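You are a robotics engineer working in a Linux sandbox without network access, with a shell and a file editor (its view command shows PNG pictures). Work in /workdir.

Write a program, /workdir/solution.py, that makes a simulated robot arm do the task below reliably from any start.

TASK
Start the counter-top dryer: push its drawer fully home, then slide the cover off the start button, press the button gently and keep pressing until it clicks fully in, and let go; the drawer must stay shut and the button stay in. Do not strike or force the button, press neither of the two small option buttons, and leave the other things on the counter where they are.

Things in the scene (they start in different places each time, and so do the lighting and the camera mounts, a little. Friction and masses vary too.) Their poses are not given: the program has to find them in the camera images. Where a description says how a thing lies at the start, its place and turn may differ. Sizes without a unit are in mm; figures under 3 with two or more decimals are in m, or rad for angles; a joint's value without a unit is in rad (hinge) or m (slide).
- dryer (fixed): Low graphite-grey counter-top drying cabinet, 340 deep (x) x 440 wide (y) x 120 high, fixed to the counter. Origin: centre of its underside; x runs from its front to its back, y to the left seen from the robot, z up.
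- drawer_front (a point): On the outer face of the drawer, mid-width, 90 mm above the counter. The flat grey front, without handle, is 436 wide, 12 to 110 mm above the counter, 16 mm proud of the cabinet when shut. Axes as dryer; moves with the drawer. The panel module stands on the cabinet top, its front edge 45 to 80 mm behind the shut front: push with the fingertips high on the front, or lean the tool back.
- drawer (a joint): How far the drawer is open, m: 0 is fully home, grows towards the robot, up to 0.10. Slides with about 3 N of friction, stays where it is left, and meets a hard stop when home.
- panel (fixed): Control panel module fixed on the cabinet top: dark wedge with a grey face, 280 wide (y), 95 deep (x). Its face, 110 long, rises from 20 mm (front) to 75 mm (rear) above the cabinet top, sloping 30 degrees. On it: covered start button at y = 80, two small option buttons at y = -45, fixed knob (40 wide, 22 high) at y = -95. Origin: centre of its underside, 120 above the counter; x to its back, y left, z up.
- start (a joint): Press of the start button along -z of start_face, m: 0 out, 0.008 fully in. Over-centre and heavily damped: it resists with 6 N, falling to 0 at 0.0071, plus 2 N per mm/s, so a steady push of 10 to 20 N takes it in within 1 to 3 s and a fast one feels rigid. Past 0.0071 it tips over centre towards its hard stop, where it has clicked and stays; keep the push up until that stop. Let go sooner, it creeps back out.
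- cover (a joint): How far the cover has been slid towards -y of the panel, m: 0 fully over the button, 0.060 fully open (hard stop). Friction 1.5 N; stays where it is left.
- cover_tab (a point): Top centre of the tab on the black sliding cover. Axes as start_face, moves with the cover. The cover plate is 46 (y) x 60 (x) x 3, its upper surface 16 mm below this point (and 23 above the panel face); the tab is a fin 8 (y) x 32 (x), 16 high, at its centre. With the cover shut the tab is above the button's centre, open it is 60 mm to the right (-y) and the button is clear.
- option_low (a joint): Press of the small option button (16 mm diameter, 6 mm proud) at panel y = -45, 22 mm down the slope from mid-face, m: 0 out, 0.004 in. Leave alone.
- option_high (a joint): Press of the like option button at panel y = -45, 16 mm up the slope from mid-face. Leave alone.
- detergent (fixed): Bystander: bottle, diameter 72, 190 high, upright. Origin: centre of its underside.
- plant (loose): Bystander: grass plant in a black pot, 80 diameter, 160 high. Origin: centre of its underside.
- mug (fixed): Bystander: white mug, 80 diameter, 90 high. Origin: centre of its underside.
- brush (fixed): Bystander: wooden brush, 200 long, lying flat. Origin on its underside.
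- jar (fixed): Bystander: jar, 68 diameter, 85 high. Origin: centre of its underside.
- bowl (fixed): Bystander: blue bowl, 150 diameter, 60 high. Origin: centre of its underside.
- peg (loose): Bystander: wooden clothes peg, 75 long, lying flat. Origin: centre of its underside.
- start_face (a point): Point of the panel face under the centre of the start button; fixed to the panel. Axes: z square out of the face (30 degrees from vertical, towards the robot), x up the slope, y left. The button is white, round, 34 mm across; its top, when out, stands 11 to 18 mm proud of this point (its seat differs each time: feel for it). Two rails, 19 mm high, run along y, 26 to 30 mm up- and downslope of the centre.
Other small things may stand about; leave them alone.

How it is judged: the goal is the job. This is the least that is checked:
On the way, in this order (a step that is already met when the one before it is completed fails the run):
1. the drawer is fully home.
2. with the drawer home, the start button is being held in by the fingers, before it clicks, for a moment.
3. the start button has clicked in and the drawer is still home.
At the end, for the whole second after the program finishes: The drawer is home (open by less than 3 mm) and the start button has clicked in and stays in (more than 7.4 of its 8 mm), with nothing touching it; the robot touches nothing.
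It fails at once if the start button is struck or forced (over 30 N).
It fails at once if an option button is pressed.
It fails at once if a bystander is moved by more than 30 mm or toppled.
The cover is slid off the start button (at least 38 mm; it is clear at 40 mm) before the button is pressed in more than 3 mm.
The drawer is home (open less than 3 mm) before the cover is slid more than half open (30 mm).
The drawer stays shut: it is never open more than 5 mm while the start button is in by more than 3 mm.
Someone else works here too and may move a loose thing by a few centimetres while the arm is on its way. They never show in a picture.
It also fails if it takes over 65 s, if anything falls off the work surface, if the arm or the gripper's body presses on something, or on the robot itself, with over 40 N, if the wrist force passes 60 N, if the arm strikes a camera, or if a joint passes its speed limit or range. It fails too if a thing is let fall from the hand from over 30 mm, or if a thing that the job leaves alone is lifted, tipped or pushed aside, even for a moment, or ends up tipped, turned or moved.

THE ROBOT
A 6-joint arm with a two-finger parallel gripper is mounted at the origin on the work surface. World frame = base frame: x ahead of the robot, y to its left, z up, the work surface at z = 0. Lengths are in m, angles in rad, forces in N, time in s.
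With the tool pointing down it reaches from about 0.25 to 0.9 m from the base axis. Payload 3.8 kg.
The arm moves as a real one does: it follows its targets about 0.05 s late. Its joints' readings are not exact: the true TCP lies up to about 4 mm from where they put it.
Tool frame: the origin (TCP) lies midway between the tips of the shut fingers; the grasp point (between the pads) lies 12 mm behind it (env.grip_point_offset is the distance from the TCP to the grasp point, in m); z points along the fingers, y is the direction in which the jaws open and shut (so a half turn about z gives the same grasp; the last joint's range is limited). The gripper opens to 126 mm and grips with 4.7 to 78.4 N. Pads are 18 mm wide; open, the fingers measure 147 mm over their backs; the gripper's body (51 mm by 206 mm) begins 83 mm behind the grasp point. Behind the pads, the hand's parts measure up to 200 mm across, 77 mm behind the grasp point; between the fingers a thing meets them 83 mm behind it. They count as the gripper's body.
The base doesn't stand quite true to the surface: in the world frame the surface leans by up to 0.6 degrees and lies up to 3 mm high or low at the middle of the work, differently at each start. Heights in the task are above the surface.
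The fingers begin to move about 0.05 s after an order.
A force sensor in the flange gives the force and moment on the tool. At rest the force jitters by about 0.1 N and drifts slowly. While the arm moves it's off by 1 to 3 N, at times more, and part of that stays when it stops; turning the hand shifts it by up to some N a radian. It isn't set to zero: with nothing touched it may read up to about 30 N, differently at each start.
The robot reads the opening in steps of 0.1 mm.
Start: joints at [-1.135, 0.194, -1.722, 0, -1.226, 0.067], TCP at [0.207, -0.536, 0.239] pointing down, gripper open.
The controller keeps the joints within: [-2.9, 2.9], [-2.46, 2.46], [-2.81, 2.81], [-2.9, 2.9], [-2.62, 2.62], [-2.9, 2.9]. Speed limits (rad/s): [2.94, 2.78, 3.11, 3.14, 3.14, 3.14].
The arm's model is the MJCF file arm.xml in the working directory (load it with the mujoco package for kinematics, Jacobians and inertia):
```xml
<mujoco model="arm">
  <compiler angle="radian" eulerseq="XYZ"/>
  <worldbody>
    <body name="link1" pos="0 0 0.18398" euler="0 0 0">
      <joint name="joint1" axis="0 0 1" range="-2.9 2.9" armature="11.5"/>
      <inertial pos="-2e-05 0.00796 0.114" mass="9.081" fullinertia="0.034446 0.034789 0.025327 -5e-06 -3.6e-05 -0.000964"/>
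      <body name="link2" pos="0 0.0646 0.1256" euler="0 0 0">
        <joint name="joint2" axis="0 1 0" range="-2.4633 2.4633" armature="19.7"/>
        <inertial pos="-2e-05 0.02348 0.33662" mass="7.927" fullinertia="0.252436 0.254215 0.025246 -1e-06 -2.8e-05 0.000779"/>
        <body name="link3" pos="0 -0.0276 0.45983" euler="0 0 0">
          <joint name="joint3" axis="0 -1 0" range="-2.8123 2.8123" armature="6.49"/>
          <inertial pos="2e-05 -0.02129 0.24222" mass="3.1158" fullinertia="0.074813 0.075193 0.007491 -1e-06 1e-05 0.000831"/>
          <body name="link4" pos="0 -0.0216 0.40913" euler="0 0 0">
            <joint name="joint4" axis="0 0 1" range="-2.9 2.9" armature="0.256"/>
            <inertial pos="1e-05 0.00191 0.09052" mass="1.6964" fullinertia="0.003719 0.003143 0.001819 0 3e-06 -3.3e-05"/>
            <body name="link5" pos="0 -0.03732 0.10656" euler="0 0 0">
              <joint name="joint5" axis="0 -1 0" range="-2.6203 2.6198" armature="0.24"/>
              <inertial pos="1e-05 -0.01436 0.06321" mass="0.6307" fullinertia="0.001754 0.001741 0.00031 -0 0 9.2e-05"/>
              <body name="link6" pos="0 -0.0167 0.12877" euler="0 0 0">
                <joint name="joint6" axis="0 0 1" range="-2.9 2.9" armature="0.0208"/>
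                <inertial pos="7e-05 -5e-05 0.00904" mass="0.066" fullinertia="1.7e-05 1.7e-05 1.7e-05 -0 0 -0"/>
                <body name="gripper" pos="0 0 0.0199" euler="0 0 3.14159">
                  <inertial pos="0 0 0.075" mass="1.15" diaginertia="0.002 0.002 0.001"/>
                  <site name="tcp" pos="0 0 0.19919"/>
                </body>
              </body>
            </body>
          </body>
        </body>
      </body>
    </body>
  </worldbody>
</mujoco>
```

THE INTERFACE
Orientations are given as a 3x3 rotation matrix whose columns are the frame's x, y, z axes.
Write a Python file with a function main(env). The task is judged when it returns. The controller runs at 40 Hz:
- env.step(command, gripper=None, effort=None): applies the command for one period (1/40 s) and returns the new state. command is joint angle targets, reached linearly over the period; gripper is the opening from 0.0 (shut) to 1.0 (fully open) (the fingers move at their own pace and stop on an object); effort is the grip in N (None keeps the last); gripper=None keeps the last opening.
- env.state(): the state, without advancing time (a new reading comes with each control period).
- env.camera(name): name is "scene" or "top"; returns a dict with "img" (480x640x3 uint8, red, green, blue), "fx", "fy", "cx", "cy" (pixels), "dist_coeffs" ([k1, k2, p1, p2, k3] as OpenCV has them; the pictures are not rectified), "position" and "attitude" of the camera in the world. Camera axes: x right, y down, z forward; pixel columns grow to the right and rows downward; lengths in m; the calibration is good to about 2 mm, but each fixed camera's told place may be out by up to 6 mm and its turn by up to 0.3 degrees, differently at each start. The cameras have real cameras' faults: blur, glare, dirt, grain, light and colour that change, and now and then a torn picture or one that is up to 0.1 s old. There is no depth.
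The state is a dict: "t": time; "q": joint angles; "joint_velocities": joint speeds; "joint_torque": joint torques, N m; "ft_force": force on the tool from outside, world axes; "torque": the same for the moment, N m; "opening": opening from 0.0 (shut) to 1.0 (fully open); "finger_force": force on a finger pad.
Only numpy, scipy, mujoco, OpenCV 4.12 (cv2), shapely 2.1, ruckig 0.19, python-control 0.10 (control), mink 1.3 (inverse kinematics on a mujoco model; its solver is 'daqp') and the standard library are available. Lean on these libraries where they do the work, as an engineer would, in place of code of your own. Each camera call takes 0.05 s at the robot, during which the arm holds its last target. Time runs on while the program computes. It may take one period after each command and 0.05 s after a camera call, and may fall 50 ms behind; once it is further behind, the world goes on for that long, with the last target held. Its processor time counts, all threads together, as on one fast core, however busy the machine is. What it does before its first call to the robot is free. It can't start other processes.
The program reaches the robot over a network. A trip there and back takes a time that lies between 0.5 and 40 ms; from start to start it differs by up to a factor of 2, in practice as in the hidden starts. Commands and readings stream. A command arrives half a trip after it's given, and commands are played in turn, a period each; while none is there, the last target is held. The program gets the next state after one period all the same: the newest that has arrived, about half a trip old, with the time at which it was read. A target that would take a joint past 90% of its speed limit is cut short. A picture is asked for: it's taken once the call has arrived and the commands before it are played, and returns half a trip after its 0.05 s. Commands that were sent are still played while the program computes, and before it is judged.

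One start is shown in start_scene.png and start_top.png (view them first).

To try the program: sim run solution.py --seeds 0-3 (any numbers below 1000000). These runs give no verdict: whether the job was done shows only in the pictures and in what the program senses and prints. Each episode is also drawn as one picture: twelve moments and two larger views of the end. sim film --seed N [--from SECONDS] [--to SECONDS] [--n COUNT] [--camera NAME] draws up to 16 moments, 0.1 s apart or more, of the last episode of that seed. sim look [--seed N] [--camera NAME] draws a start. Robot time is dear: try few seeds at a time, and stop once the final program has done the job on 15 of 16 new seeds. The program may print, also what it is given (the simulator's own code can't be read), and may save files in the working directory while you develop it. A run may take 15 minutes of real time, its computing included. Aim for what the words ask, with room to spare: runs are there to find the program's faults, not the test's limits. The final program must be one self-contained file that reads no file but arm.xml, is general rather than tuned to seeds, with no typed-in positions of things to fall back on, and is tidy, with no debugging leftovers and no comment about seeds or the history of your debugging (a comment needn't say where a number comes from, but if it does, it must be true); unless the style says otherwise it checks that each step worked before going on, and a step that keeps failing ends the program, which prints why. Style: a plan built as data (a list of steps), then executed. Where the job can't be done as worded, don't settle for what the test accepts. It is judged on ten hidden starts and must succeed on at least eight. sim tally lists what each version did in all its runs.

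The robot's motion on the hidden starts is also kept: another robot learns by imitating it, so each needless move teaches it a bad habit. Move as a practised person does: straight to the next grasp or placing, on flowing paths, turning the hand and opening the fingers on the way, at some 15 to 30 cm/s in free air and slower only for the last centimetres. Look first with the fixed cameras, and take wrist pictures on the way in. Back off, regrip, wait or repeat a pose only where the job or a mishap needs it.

View /workdir/start_scene.png

View /workdir/start_top.png

```bash
cd /workdir; ls -la; cat arm.xml | head -5; sim --help; nproc; python -V
```

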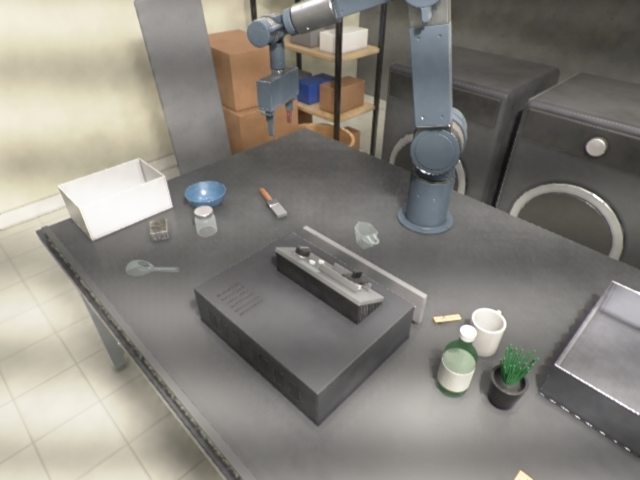

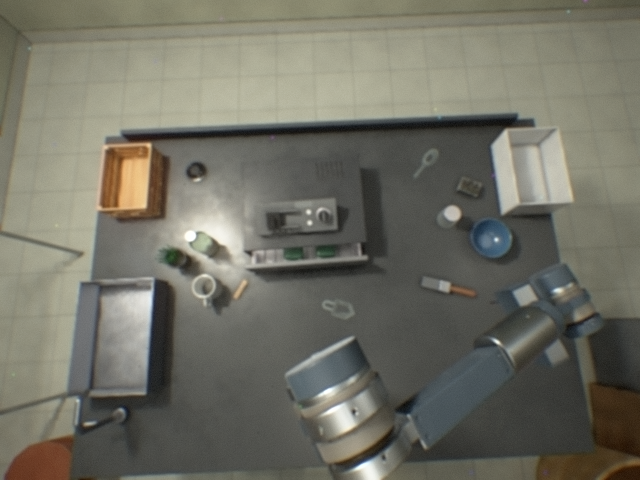

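```text
total 748
drwxr-xr-x  3 agent agent   4096 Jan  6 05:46 .
drwxr-xr-x 23 root  root    4096 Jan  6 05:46 ..
-rw-r--r--  1 agent agent   2088 Jan  1  1970 arm.xml
drwxr-xr-x  2 agent agent   4096 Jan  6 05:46 pics
-rw-r--r--  1 agent agent 352214 Jan  1  1970 start_scene.png
-rw-r--r--  1 agent agent 396477 Jan  1  1970 start_top.png
<mujoco model="arm">
  <compiler angle="radian" eulerseq="XYZ"/>
  <worldbody>
    <body name="link1" pos="0 0 0.18398" euler="0 0 0">
      <joint name="joint1" axis="0 0 1" range="-2.9 2.9" armature="11.5"/>
usage: sim [-h] {run,look,film,tally} ...

positional arguments:
  {run,look,film,tally}

options:
  -h, --help            show this help message and exit
4
Python 3.13.15
```

```bash
cd /workdir; sim run --help; sim look --help; sim film --help; mkdir -p data; cat > cap.py <<'E'
import pickle, os, numpy as np
def main(env):
    s=env.state(); print(s, env.grip_point_offset, [a for a in dir(env) if not a.startswith('_')])
    d={n:[env.camera(n) for _ in range(4)] for n in ('top','scene')}
    for n in d: print({k:v for k,v in d[n][0].items() if k!='img'})
    tag='%08d'%(abs(hash(tuple(np.round(d['top'][0]['position'],6))))%10**8)
    print(tag)
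    pickle.dump(d,open('data/c_%s.pkl'%tag,'wb'))
E
sim run cap.py --seeds 0-7; ls data pics
```

```text
usage: sim run [-h] [--seeds SEEDS] [--film] program

positional arguments:
  program

options:
  -h, --help     show this help message and exit
  --seeds SEEDS
  --film
usage: sim look [-h] [--seed SEED] [--camera CAMERA]

options:
  -h, --help       show this help message and exit
  --seed SEED
  --camera CAMERA
usage: sim film [-h] [--seed SEED] [--from START] [--to STOP] [--n N]
                [--camera CAMERA]

options:
  -h, --help       show this help message and exit
  --seed SEED
  --from START
  --to STOP
  --n N
  --camera CAMERA
seed 0: ran (1.75 s)
  peaks (forces smoothed over 0.04 s; joint_speed as a share of its limit): {'wrist_N': 0.03, 'joint_speed': 0.0}
  printed:
    {'t': 0.0, 'q': array([-1.13480433e+00,  1.94209621e-01, -1.72381683e+00,  7.84855328e-05,
           -1.22570075e+00,  6.71830358e-02]), 'joint_velocities': array([ 0.0015497 , -0.00070186, -0.00343212, -0.00102995, -0.00161322,
            0.00021091]), 'joint_torque': array([-1.14500415e-01, -3.41350471e+01,  2.34941360e+01, -8.82259548e-01,
            1.94914972e-03,  1.64528794e-03]), 'ft_force': array([  4.42067888,   8.07944531, -13.50646334]), 'torque': array([ 0.26232742, -0.02161126,  0.07394045]), 'finger_force': 0.0, 'opening': 1.0002536461636018} 0.0115 ['Unreachable', 'camera', 'grip_point_offset', 'state', 'step']
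    {'fx': 347.2266666666667, 'fy': 347.2266666666667, 'cx': 337.18, 'cy': 243.20666666666668, 'dist_coeffs': array([0., 0., 0., 0., 0.]), 'position': array([ 0.22715001, -0.04187524,  1.31341391]), 'attitude': array([[-0.02383218, -0.97576958,  0.21749884],
           [-0.99968545,  0.02496081,  0.00244286],
           [-0.00781262, -0.21737221, -0.97605752]])}
    {'fx': 434.88, 'fy': 434.32, 'cx': 322.87, 'cy': 239.47, 'dist_coeffs': array([-5.412e-02,  6.110e-02, -9.800e-04, -9.000e-05, -2.060e-02]), 'position': array([1.16469717, 0.66127561, 0.88864978]), 'attitude': array([[-0.70985569,  0.42613755, -0.56081342],
           [ 0.70423579,  0.44355997, -0.55435233],
           [ 0.01252404, -0.78845504, -0.61496488]])}
    70960266
seed 1: ran (1.76 s)
  peaks (forces smoothed over 0.04 s; joint_speed as a share of its limit): {'wrist_N': 0.02, 'joint_speed': 0.0}
  printed:
    {'t': 0.0, 'q': array([-1.13480362e+00,  1.94218653e-01, -1.72382635e+00,  6.77488133e-05,
           -1.22569772e+00,  6.72038826e-02]), 'joint_velocities': array([-6.11590085e-04,  4.13886659e-04, -2.02384843e-03, -4.24534028e-05,
            2.13212402e-03,  1.96592877e-03]), 'joint_torque': array([ 2.49157224e-01, -5.09228019e+01,  2.34717281e+01, -8.52965263e-01,
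            1.87498943e-04,  3.77147948e-03]), 'ft_force': array([ 1.08792903, -7.99975723, -3.49084801]), 'torque': array([0.02609913, 0.00530254, 0.0111582 ]), 'finger_force': 0.0, 'opening': 1.0002536461636018} 0.0115 ['Unreachable', 'camera', 'grip_point_offset', 'state', 'step']
    {'fx': 347.2266666666667, 'fy': 347.2266666666667, 'cx': 337.18, 'cy': 243.20666666666668, 'dist_coeffs': array([0., 0., 0., 0., 0.]), 'position': array([ 0.22045798, -0.02326152,  1.33389728]), 'attitude': array([[-3.83076836e-02, -9.75464702e-01,  2.16797455e-01],
           [-9.99226355e-01,  3.93261342e-02,  3.83808567e-04],
           [-8.90019752e-03, -2.16615028e-01, -9.76216531e-01]])}
    {'fx': 434.88, 'fy': 434.32, 'cx': 322.87, 'cy': 239.47, 'dist_coeffs': array([-5.412e-02,  6.110e-02, -9.800e-04, -9.000e-05, -2.060e-02]), 'position': array([1.17429056, 0.64525739, 0.83766873]), 'attitude': array([[-0.69320424,  0.42505038, -0.58206534],
           [ 0.72064114,  0.42221084, -0.54992214],
           [ 0.01200968, -0.80066858, -0.59898713]])}
    01276814
seed 2: ran (1.73 s)
  peaks (forces smoothed over 0.04 s; joint_speed as a share of its limit): {'wrist_N': 0.03, 'joint_speed': 0.0}
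  printed:
    {'t': 0.0, 'q': array([-1.13478413e+00,  1.94216864e-01, -1.72382294e+00,  7.76661667e-05,
           -1.22570714e+00,  6.72099990e-02]), 'joint_velocities': array([-0.00083066, -0.00109496,  0.00180237,  0.00084568,  0.0009363 ,
           -0.00196257]), 'joint_torque': array([-1.98205815e-01, -5.07705307e+01,  2.34982479e+01, -8.88830868e-01,
            3.55780653e-03, -2.87540400e-03]), 'ft_force': array([ -0.33425175,  -2.80390104, -11.67002424]), 'torque': array([ 0.07046584, -0.17366471,  0.04107947]), 'finger_force': 0.0, 'opening': 1.0002536461636018} 0.0115 ['Unreachable', 'camera', 'grip_point_offset', 'state', 'step']
    {'fx': 347.2266666666667, 'fy': 347.2266666666667, 'cx': 337.18, 'cy': 243.20666666666668, 'dist_coeffs': array([0., 0., 0., 0., 0.]), 'position': array([ 0.21849479, -0.01631067,  1.33617254]), 'attitude': array([[-0.0939768 , -0.97038048,  0.22255358],
           [-0.99556429,  0.09260464, -0.01661716],
           [-0.00448452, -0.22312802, -0.97477883]])}
    {'fx': 434.88, 'fy': 434.32, 'cx': 322.87, 'cy': 239.47, 'dist_coeffs': array([-5.412e-02,  6.110e-02, -9.800e-04, -9.000e-05, -2.060e-02]), 'position': array([1.18231382, 0.66632665, 0.87348439]), 'attitude': array([[-0.70336705,  0.44070222, -0.55772426],
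           [ 0.71064017,  0.41798285, -0.56593364],
           [-0.01628903, -0.79440034, -0.60717606]])}
    73443701
seed 3: ran (1.75 s)
  peaks (forces smoothed over 0.04 s; joint_speed as a share of its limit): {'wrist_N': 0.03, 'joint_speed': 0.0}
  printed:
    {'t': 0.0, 'q': array([-1.13478933e+00,  1.94221289e-01, -1.72382729e+00,  7.81929576e-05,
           -1.22568546e+00,  6.71995818e-02]), 'joint_velocities': array([-0.00100181,  0.00147038, -0.00064378,  0.00160179,  0.00041441,
           -0.00103451]), 'joint_torque': array([-3.43173319e-01, -5.12237330e+01,  2.34189813e+01, -8.97833431e-01,
           -1.12495021e-02, -5.21769841e-04]), 'ft_force': array([3.90395716, 0.18860929, 0.76363656]), 'torque': array([-0.01128096, -0.04982455,  0.03764073]), 'finger_force': 0.0, 'opening': 1.0002536461636018} 0.0115 ['Unreachable', 'camera', 'grip_point_offset', 'state', 'step']
    {'fx': 347.2266666666667, 'fy': 347.2266666666667, 'cx': 337.18, 'cy': 243.20666666666668, 'dist_coeffs': array([0., 0., 0., 0., 0.]), 'position': array([ 0.22061932, -0.02768   ,  1.33315911]), 'attitude': array([[ 0.02306119, -0.97907562,  0.20218586],
           [-0.99970364, -0.02100631,  0.01230346],
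           [-0.00779884, -0.20240967, -0.97926988]])}
    {'fx': 434.88, 'fy': 434.32, 'cx': 322.87, 'cy': 239.47, 'dist_coeffs': array([-5.412e-02,  6.110e-02, -9.800e-04, -9.000e-05, -2.060e-02]), 'position': array([1.17441227, 0.65441629, 0.8758327 ]), 'attitude': array([[-0.70314624,  0.44274864, -0.55638027],
           [ 0.71094817,  0.42483939, -0.56041431],
           [-0.01175042, -0.78961075, -0.61349555]])}
    81567966
seed 4: ran (1.75 s)
  peaks (forces smoothed over 0.04 s; joint_speed as a share of its limit): {'wrist_N': 0.05, 'joint_speed': 0.0}
  printed:
    {'t': 0.0, 'q': array([-1.13480079e+00,  1.94220556e-01, -1.72382245e+00,  8.07640203e-05,
           -1.22569549e+00,  6.71991358e-02]), 'joint_velocities': array([-0.00026087,  0.00079855, -0.00077893, -0.00175983, -0.00075419,
            0.00059202]), 'joint_torque': array([ 2.05037595e-01, -5.10627211e+01,  2.34459158e+01, -8.56322905e-01,
           -1.37841394e-02, -2.17830272e-03]), 'ft_force': array([-9.94776944, -1.0178658 , -2.90222046]), 'torque': array([-0.04823127,  0.27199241,  0.08525944]), 'finger_force': 0.0, 'opening': 1.0002536461636018} 0.0115 ['Unreachable', 'camera', 'grip_point_offset', 'state', 'step']
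    {'fx': 347.2266666666667, 'fy': 347.2266666666667, 'cx': 337.18, 'cy': 243.20666666666668, 'dist_coeffs': array([0., 0., 0., 0., 0.]), 'position': array([ 0.21833418, -0.03473502,  1.33978294]), 'attitude': array([[ 0.08082147, -0.97223051,  0.21962631],
           [-0.99671481, -0.07999278,  0.01267852],
           [ 0.00524208, -0.21992949, -0.97550169]])}
    {'fx': 434.88, 'fy': 434.32, 'cx': 322.87, 'cy': 239.47, 'dist_coeffs': array([-5.412e-02,  6.110e-02, -9.800e-04, -9.000e-05, -2.060e-02]), 'position': array([1.18574413, 0.68354229, 0.86655226]), 'attitude': array([[-0.69100735,  0.4276246 , -0.5827916 ],
           [ 0.72283995,  0.4050427 , -0.55985964],
           [-0.00335427, -0.80813217, -0.58899163]])}
    33902427
seed 5: ran (1.75 s)
  peaks (forces smoothed over 0.04 s; joint_speed as a share of its limit): {'wrist_N': 0.02, 'joint_speed': 0.0}
  printed:
    {'t': 0.0, 'q': array([-1.13479140e+00,  1.94206423e-01, -1.72382771e+00,  6.47423203e-05,
           -1.22569676e+00,  6.71893397e-02]), 'joint_velocities': array([ 0.00078608,  0.00278608, -0.00116845, -0.00236791,  0.0003584 ,
           -0.0001515 ]), 'joint_torque': array([-1.80665065e-01, -5.06335563e+01,  2.35170502e+01, -8.83190610e-01,
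            1.01312802e-02,  1.88185132e-03]), 'ft_force': array([ 1.67533134, -9.43991164, -1.90852947]), 'torque': array([-0.65461292, -0.06338106, -0.27174868]), 'finger_force': 0.0, 'opening': 1.0002536461636018} 0.0115 ['Unreachable', 'camera', 'grip_point_offset', 'state', 'step']
    {'fx': 347.2266666666667, 'fy': 347.2266666666667, 'cx': 337.18, 'cy': 243.20666666666668, 'dist_coeffs': array([0., 0., 0., 0., 0.]), 'position': array([ 0.21961485, -0.02351322,  1.32213223]), 'attitude': array([[-0.09884612, -0.9718375 ,  0.21391893],
           [-0.99503591,  0.09901982, -0.00993026],
           [-0.01153161, -0.21383859, -0.97680094]])}
    {'fx': 434.88, 'fy': 434.32, 'cx': 322.87, 'cy': 239.47, 'dist_coeffs': array([-5.412e-02,  6.110e-02, -9.800e-04, -9.000e-05, -2.060e-02]), 'position': array([1.1710319 , 0.64652653, 0.872942  ]), 'attitude': array([[-0.72432197,  0.40377291, -0.55886056],
           [ 0.68899106,  0.4538493 , -0.5650771 ],
           [ 0.02547565, -0.79434769, -0.60692895]])}
    15138779
seed 6: ran (1.76 s)
  peaks (forces smoothed over 0.04 s; joint_speed as a share of its limit): {'wrist_N': 0.06, 'joint_speed': 0.0}
  printed:
    {'t': 0.0, 'q': array([-1.13480988e+00,  1.94204475e-01, -1.72328863e+00,  7.11875022e-05,
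           -1.22571009e+00,  6.72086689e-02]), 'joint_velocities': array([-0.00137452,  0.00266953,  0.01026889, -0.0011623 ,  0.00043608,
            0.00096751]), 'joint_torque': array([ 1.62944285e-01, -5.08416838e+01,  3.42993108e+01, -8.54619506e-01,
            1.05270322e-02,  1.85018920e-03]), 'ft_force': array([-4.04523682, 10.88410167,  1.17711459]), 'torque': array([ 0.33468251,  0.15190263, -0.3233373 ]), 'finger_force': 0.0, 'opening': 1.0002536461636018} 0.0115 ['Unreachable', 'camera', 'grip_point_offset', 'state', 'step']
    {'fx': 347.2266666666667, 'fy': 347.2266666666667, 'cx': 337.18, 'cy': 243.20666666666668, 'dist_coeffs': array([0., 0., 0., 0., 0.]), 'position': array([ 0.25599723, -0.04045585,  1.32931033]), 'attitude': array([[ 2.40045429e-02, -9.80333253e-01,  1.95883883e-01],
           [-9.99702157e-01, -2.44018285e-02,  3.85276237e-04],
           [ 4.40222580e-03, -1.95834788e-01, -9.80627022e-01]])}
    {'fx': 434.88, 'fy': 434.32, 'cx': 322.87, 'cy': 239.47, 'dist_coeffs': array([-5.412e-02,  6.110e-02, -9.800e-04, -9.000e-05, -2.060e-02]), 'position': array([1.17243605, 0.65889124, 0.87349554]), 'attitude': array([[-0.70244065,  0.42936088, -0.56764987],
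           [ 0.71170639,  0.43174239, -0.55414124],
           [ 0.00715195, -0.79325137, -0.60885229]])}
    80922268
seed 7: ran (1.76 s)
  peaks (forces smoothed over 0.04 s; joint_speed as a share of its limit): {'wrist_N': 0.02, 'joint_speed': 0.0}
  printed:
    {'t': 0.0, 'q': array([-1.13479856e+00,  1.94217214e-01, -1.72382847e+00,  6.26548833e-05,
           -1.22569706e+00,  6.71918464e-02]), 'joint_velocities': array([-9.65377057e-04,  1.75113497e-04, -2.34399512e-06,  2.77743683e-04,
            2.47398113e-03, -1.44897030e-03]), 'joint_torque': array([-2.96518938e-01, -3.41314524e+01,  2.34912170e+01, -8.88357863e-01,
            4.35890194e-03, -5.61753218e-03]), 'ft_force': array([ 2.31355566, -7.6192482 ,  0.79407745]), 'torque': array([-0.17117352, -0.0655733 , -0.08331644]), 'finger_force': 0.0, 'opening': 1.0002536461636018} 0.0115 ['Unreachable', 'camera', 'grip_point_offset', 'state', 'step']
    {'fx': 347.2266666666667, 'fy': 347.2266666666667, 'cx': 337.18, 'cy': 243.20666666666668, 'dist_coeffs': array([0., 0., 0., 0., 0.]), 'position': array([ 0.20004899, -0.04410468,  1.31584032]), 'attitude': array([[ 1.01162464e-01, -9.66920586e-01,  2.34159640e-01],
           [-9.94869884e-01, -9.82581367e-02,  2.40676564e-02],
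           [-2.63422529e-04, -2.35393117e-01, -9.71900206e-01]])}
    {'fx': 434.88, 'fy': 434.32, 'cx': 322.87, 'cy': 239.47, 'dist_coeffs': array([-5.412e-02,  6.110e-02, -9.800e-04, -9.000e-05, -2.060e-02]), 'position': array([1.15480933, 0.64213864, 0.85323746]), 'attitude': array([[-0.70177731,  0.43958161, -0.5606038 ],
           [ 0.71219307,  0.41410596, -0.56683092],
           [-0.01701907, -0.79704721, -0.60367715]])}
    01345545
8 run
data:
c_01276814.pkl
c_01345545.pkl
c_15138779.pkl
c_33902427.pkl
c_70960266.pkl
c_73443701.pkl
c_80922268.pkl
c_81567966.pkl

pics:
```

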